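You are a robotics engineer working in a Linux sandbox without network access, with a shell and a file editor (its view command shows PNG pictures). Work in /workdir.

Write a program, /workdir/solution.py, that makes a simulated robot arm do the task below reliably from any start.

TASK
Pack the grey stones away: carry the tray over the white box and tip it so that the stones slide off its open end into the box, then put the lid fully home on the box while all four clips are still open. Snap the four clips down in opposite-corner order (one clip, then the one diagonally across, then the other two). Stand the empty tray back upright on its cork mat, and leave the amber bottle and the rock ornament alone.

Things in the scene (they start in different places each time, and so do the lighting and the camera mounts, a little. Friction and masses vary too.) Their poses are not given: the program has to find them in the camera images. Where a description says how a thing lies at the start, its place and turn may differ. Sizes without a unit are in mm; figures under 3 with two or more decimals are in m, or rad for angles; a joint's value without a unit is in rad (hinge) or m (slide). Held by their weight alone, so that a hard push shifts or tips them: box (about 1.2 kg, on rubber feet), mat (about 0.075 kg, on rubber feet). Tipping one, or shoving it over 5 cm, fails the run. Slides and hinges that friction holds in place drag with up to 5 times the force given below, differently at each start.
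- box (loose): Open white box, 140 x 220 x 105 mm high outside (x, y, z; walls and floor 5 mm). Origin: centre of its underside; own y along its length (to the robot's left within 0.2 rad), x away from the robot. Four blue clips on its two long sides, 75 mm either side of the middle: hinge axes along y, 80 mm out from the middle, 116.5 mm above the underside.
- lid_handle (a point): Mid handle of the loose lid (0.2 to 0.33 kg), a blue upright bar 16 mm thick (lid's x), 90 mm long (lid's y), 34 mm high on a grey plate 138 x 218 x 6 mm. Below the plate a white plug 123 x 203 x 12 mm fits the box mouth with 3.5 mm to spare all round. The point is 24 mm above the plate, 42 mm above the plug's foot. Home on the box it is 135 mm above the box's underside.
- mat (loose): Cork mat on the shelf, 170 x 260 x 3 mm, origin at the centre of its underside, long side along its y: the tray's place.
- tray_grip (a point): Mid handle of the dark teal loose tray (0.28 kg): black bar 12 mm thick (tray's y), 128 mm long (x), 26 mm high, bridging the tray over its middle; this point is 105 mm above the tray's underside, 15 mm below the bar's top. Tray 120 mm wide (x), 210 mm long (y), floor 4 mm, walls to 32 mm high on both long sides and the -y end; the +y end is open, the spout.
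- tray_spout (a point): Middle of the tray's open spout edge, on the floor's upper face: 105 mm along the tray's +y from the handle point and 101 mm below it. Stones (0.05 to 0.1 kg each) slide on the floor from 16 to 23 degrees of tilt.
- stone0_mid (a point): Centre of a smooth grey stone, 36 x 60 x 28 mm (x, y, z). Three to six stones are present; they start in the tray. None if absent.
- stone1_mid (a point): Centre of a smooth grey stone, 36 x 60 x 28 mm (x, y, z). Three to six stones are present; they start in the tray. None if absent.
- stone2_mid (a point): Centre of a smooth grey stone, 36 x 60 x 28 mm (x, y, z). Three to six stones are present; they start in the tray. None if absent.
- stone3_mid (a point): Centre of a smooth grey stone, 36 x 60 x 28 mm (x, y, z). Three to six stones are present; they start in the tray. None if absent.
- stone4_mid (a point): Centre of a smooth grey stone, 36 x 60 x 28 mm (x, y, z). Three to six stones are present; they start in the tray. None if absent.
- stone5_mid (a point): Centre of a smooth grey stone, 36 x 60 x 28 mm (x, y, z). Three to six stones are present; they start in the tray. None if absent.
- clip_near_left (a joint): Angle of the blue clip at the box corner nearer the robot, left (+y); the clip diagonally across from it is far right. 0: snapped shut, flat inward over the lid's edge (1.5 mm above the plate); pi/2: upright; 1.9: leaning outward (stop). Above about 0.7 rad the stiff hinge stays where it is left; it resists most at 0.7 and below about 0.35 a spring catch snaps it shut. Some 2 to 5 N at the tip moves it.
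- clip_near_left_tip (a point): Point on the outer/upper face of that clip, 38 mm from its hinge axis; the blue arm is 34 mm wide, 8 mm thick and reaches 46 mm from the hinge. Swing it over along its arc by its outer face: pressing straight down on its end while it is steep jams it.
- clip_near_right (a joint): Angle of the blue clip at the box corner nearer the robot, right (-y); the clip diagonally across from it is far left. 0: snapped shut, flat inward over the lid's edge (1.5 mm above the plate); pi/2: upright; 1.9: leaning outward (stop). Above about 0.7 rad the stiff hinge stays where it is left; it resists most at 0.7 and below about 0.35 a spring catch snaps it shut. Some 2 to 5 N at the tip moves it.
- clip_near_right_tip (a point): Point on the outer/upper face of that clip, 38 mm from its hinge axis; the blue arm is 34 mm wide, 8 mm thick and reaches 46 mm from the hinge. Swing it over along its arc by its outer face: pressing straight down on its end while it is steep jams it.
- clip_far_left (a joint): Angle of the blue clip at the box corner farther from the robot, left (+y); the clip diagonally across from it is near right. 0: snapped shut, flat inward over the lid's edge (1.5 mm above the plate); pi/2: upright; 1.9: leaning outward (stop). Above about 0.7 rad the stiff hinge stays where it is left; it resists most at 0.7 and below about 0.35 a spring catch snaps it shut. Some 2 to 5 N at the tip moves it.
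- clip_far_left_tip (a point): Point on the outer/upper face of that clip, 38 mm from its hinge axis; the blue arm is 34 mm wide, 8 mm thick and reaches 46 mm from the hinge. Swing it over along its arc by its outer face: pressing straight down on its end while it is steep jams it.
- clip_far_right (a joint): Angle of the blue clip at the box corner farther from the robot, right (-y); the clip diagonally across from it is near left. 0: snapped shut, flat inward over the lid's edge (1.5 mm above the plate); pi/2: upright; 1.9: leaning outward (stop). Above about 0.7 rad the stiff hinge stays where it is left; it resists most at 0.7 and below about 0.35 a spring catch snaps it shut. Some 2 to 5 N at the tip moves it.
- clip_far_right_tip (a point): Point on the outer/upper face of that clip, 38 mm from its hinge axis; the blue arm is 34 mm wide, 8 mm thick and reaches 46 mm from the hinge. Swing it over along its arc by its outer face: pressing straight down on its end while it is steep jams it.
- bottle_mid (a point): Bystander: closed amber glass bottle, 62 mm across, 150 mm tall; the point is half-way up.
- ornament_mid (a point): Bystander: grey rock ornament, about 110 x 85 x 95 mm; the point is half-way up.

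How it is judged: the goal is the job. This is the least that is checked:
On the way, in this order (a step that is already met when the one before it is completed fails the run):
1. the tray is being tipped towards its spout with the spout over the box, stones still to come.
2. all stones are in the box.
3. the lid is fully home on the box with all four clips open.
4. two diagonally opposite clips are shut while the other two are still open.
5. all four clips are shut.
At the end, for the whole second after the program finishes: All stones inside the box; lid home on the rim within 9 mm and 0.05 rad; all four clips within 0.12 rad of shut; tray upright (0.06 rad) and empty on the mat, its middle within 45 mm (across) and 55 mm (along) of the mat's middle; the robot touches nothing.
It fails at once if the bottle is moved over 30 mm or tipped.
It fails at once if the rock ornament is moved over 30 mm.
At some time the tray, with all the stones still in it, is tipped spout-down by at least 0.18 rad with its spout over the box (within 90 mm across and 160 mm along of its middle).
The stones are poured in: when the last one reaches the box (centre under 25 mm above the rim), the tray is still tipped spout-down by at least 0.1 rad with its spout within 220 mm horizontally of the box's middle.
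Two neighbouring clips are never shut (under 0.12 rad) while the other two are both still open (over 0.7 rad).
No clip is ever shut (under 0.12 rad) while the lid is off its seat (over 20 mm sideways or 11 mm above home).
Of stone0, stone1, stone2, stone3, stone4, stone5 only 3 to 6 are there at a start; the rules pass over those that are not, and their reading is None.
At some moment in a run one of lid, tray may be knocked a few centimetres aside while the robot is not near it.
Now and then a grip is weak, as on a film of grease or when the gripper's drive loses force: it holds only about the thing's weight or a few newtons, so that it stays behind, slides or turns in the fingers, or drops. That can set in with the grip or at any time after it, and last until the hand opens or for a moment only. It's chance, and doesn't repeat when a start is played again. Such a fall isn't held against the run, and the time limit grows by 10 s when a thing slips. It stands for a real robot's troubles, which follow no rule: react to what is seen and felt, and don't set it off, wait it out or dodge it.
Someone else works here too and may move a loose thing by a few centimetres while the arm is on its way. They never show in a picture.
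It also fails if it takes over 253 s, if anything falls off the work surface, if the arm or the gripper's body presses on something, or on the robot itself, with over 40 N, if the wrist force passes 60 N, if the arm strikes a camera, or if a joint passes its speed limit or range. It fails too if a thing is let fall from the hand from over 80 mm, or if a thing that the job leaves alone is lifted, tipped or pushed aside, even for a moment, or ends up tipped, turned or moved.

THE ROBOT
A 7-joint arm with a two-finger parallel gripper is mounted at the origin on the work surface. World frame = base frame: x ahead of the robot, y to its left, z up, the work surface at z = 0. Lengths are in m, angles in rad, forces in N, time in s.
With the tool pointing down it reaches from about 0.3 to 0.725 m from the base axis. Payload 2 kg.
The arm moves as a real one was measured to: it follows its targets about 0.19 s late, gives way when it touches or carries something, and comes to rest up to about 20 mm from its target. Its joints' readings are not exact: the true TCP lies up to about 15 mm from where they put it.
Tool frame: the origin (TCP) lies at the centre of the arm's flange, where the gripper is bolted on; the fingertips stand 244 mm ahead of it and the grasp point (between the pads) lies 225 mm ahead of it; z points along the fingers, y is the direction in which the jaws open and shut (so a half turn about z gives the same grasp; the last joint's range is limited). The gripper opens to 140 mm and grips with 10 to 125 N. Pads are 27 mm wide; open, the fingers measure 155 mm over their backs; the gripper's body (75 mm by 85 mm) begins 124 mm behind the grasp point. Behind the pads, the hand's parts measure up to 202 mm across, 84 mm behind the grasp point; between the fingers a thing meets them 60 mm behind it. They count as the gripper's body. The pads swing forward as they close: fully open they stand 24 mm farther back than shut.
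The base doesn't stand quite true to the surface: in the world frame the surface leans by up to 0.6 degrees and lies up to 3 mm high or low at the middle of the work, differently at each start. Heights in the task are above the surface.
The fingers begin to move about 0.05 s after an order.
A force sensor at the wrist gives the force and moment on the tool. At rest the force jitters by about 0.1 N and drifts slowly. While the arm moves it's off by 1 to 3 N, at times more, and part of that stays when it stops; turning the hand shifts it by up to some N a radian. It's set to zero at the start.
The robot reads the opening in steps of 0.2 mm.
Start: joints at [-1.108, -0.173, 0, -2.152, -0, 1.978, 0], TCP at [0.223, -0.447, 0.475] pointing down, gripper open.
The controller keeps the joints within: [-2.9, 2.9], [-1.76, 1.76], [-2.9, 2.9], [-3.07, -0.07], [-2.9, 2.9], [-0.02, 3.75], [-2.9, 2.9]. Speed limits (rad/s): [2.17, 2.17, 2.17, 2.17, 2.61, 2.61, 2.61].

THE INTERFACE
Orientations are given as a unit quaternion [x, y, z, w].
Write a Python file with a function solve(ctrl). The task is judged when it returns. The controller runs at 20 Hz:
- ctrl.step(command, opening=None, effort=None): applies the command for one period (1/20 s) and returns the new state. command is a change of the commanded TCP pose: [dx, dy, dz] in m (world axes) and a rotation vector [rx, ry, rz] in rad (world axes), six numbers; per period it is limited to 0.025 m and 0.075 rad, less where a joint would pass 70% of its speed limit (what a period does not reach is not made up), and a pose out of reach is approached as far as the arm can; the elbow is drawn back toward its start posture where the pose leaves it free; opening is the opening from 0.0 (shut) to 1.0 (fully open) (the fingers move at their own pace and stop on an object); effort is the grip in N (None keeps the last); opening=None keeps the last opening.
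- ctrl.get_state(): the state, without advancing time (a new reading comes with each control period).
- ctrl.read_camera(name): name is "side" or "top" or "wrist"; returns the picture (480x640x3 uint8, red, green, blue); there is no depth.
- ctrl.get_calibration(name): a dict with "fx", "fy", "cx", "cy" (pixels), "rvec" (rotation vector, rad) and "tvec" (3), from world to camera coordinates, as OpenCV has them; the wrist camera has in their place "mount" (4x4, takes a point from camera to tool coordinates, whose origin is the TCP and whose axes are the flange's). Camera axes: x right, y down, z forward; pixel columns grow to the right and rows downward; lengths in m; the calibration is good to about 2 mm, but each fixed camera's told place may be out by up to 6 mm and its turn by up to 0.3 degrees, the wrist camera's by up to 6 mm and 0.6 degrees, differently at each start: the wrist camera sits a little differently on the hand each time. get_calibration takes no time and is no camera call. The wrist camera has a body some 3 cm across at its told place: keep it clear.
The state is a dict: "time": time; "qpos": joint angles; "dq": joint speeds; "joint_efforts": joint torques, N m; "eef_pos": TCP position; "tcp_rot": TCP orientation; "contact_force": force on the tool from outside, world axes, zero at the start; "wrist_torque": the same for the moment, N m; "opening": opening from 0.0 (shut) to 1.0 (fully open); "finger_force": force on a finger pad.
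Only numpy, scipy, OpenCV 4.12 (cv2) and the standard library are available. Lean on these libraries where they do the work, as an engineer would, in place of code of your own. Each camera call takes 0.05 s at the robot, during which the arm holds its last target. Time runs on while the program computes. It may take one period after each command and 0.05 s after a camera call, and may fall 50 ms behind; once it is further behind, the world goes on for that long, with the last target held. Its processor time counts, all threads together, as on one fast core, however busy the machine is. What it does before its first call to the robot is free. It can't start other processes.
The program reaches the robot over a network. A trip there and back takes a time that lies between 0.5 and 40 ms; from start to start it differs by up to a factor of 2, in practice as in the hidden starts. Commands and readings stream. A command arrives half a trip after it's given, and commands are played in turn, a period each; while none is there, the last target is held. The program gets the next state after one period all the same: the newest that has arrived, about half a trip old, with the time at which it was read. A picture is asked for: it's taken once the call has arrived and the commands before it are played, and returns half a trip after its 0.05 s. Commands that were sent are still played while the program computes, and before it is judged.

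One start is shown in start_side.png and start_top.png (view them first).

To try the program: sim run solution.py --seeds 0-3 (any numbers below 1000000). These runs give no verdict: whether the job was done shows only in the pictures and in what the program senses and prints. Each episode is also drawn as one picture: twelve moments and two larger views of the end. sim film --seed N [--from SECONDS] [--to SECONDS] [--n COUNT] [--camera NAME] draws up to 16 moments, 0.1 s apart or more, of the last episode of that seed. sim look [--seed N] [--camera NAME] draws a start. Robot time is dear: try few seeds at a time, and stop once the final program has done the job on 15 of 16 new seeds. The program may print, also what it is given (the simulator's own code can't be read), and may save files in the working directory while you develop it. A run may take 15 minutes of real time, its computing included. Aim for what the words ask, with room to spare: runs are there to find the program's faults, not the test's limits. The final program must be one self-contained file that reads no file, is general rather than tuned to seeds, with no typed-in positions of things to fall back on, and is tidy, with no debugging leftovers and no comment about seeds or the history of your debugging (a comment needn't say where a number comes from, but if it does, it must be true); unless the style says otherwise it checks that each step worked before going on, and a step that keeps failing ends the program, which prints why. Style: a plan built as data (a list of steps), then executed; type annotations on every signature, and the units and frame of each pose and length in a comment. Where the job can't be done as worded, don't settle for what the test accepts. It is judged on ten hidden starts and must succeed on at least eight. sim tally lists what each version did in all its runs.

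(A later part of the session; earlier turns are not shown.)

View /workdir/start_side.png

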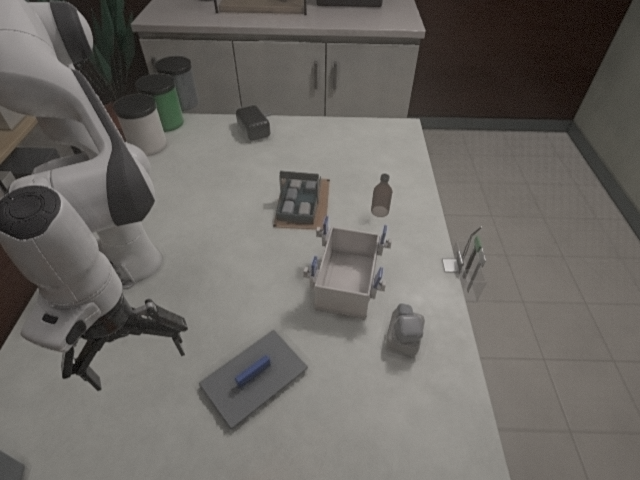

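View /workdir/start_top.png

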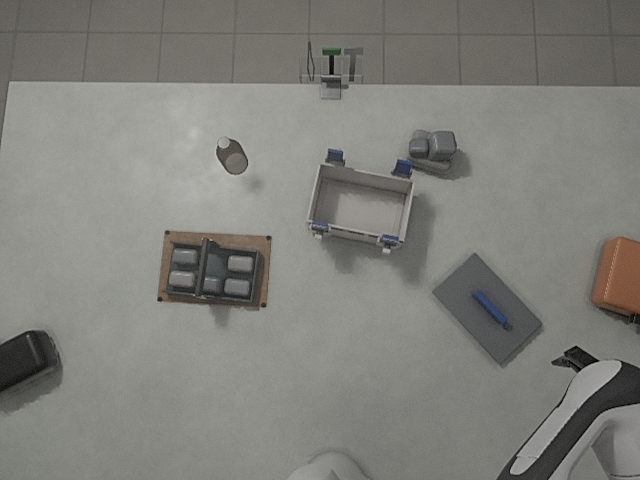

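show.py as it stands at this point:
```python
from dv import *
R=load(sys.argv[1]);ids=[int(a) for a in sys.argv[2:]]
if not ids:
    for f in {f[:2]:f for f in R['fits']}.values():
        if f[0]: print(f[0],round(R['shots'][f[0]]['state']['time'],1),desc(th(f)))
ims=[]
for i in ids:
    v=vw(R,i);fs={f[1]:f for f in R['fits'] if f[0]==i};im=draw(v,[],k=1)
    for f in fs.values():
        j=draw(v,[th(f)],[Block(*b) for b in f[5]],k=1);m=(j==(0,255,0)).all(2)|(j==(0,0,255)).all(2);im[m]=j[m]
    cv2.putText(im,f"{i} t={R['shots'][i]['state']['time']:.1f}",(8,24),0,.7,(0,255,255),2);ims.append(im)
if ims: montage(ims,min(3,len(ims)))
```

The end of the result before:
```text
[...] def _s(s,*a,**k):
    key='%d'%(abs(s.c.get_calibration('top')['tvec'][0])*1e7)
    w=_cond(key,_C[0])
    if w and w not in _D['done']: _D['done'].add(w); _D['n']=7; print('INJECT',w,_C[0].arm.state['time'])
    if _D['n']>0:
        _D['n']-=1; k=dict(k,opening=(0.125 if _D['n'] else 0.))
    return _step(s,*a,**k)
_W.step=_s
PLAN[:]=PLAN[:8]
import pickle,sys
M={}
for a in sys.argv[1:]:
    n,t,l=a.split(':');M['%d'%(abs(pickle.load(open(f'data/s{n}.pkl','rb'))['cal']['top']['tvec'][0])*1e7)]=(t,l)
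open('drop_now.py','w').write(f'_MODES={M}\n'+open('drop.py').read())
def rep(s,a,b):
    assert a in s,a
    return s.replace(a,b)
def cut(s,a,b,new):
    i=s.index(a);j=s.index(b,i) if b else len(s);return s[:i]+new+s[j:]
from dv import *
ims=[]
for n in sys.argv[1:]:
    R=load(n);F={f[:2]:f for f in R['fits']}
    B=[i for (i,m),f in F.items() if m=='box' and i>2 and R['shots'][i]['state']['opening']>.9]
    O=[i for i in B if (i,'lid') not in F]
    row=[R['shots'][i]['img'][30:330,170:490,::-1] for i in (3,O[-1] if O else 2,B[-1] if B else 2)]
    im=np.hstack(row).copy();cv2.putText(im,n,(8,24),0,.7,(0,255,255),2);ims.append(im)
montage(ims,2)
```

View /workdir/pics/film_34_13.png

```bash
cd /workdir && cat last.txt | tail -60; python3 show.py 13 | tail -30
```

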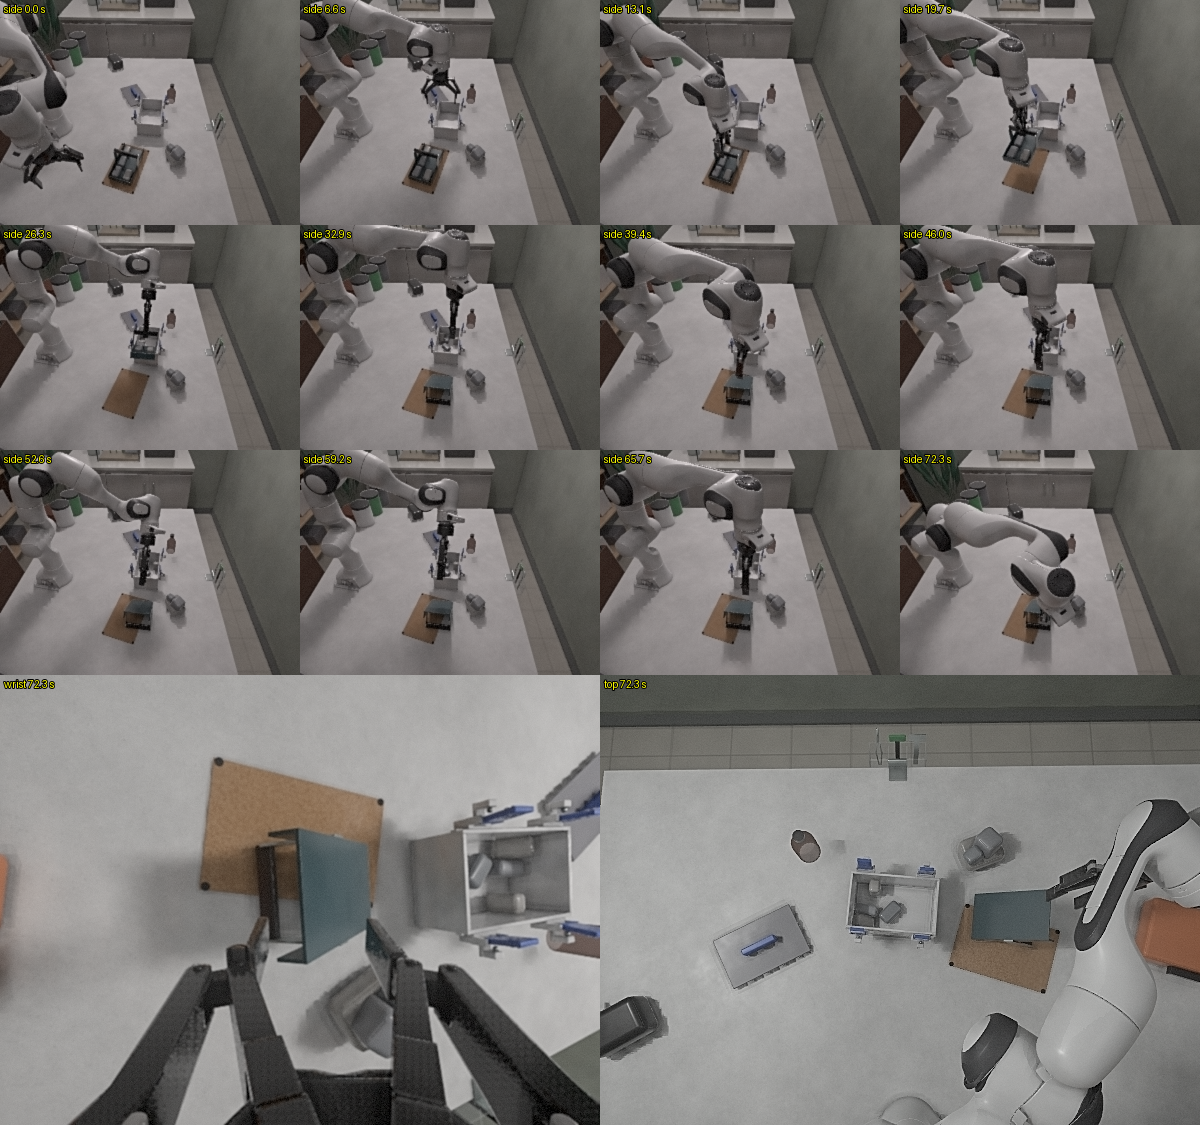

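```text
seed 1: ran (125.17 s, 18.23 s of it while the program computed)
  peaks (forces smoothed over 0.04 s; joint_speed as a share of its limit): {'wrist_N': 8.33, 'joint_speed': 0.53}; upsets: ['tray knocked at 58.5 s']
  printed:
      0.0 s  done: find the things
      6.4 s  done: calibrate the wrist camera
      7.8 s  done: measure the open box
    DBG load 7.09 11304
    INJECT t 20.6917
     20.8 s  failed to pour the stones: the grip on the tray has given way
    DBG load 7.74 8576
     50.1 s  done: pour the stones
     78.4 s  done: stand the tray on its mat
     82.5 s  done: measure the filled box
    INJECT l 93.4167
     93.5 s  failed to put the lid on: the grip on the lid has given way
    DBG aim [0.4 1.1] 0.87
    DBG aim [-0.1  0.6] 0.78
    DBG seated 0 [ 0.3 -0.1 -1.5]
    121.8 s  done: put the lid on
    DBG lid offset [ 1.3 -1.1  0. ] [-0.011  0.023] [1.52 1.5  1.77 1.54]
    123.2 s  done: see that the lid is home
    123.2 s  all steps are done
    KEY 452516
seed 1 drawn, picture: /workdir/pics/film_35_1.png
1 run
1 6.5 pads [ 1.5 -4.7 -1.1] yaw 0.003 n [ 0. -0.] [] s=1.00
2 7.9 box [553.2  25.1   8.4] yaw -0.115 n [-0.004  0.007] [1.57 1.5  1.72 1.69] s=0.92
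3 11.1 tray [ 440.7 -258.6   11. ] yaw -0.311 n [-0.  0.] [] s=0.90
4 12.7 tray [ 442.  -257.3   11.6] yaw -0.308 n [0.    0.002] [] s=0.89
5 15.6 tray [ 442.9 -256.4   11.1] yaw -0.304 n [0.    0.002] [] s=0.86
6 17.9 tray [ 442.3 -255.7   39. ] yaw -0.305 n [-0.011 -0.001] [] s=0.90
7 21.4 tray [ 537.5 -109.6  189.7] yaw -0.113 n [0.005 0.001] [] s=0.87
7 21.4 box [551.   22.5   5.6] yaw -0.118 n [0.001 0.007] [1.57 1.5  1.71 1.7 ] s=0.85
8 23.9 tray [ 535.3 -107.3  150.1] yaw -0.123 n [0.031 0.202] [] s=0.83
8 23.9 box [553.1  24.1   8.1] yaw -0.110 n [-0.001  0.003] [1.57 1.5  1.7  1.7 ] s=0.87
9 30.4 tray [ 508.7 -268.6   74.1] yaw -0.156 n [0.116 0.649] [] s=0.50
10 38.4 tray [ 501.4 -300.2   51.9] yaw -0.162 n [ 0.059 -0.084] [] s=0.41
11 41.9 tray [ 509.1 -272.6   69.2] yaw -0.132 n [0.085 0.685] [] s=0.58
12 50.5 tray [ 514.8 -279.8   83.4] yaw -0.147 n [0.101 0.652] [] s=0.79
13 52.5 tray [ 515.9 -279.5   82.4] yaw -0.132 n [0.081 0.654] [] s=0.79
14 55.2 tray [ 516.3 -280.5   81.3] yaw -0.105 n [0.048 0.658] [] s=0.74
15 61.5 tray [ 508.5 -271.8   69.8] yaw -0.139 n [0.096 0.682] [] s=0.59
16 69.6 tray [ 499.4 -298.6   19.3] yaw -0.100 n [ 0.058 -0.288] [] s=0.31
```

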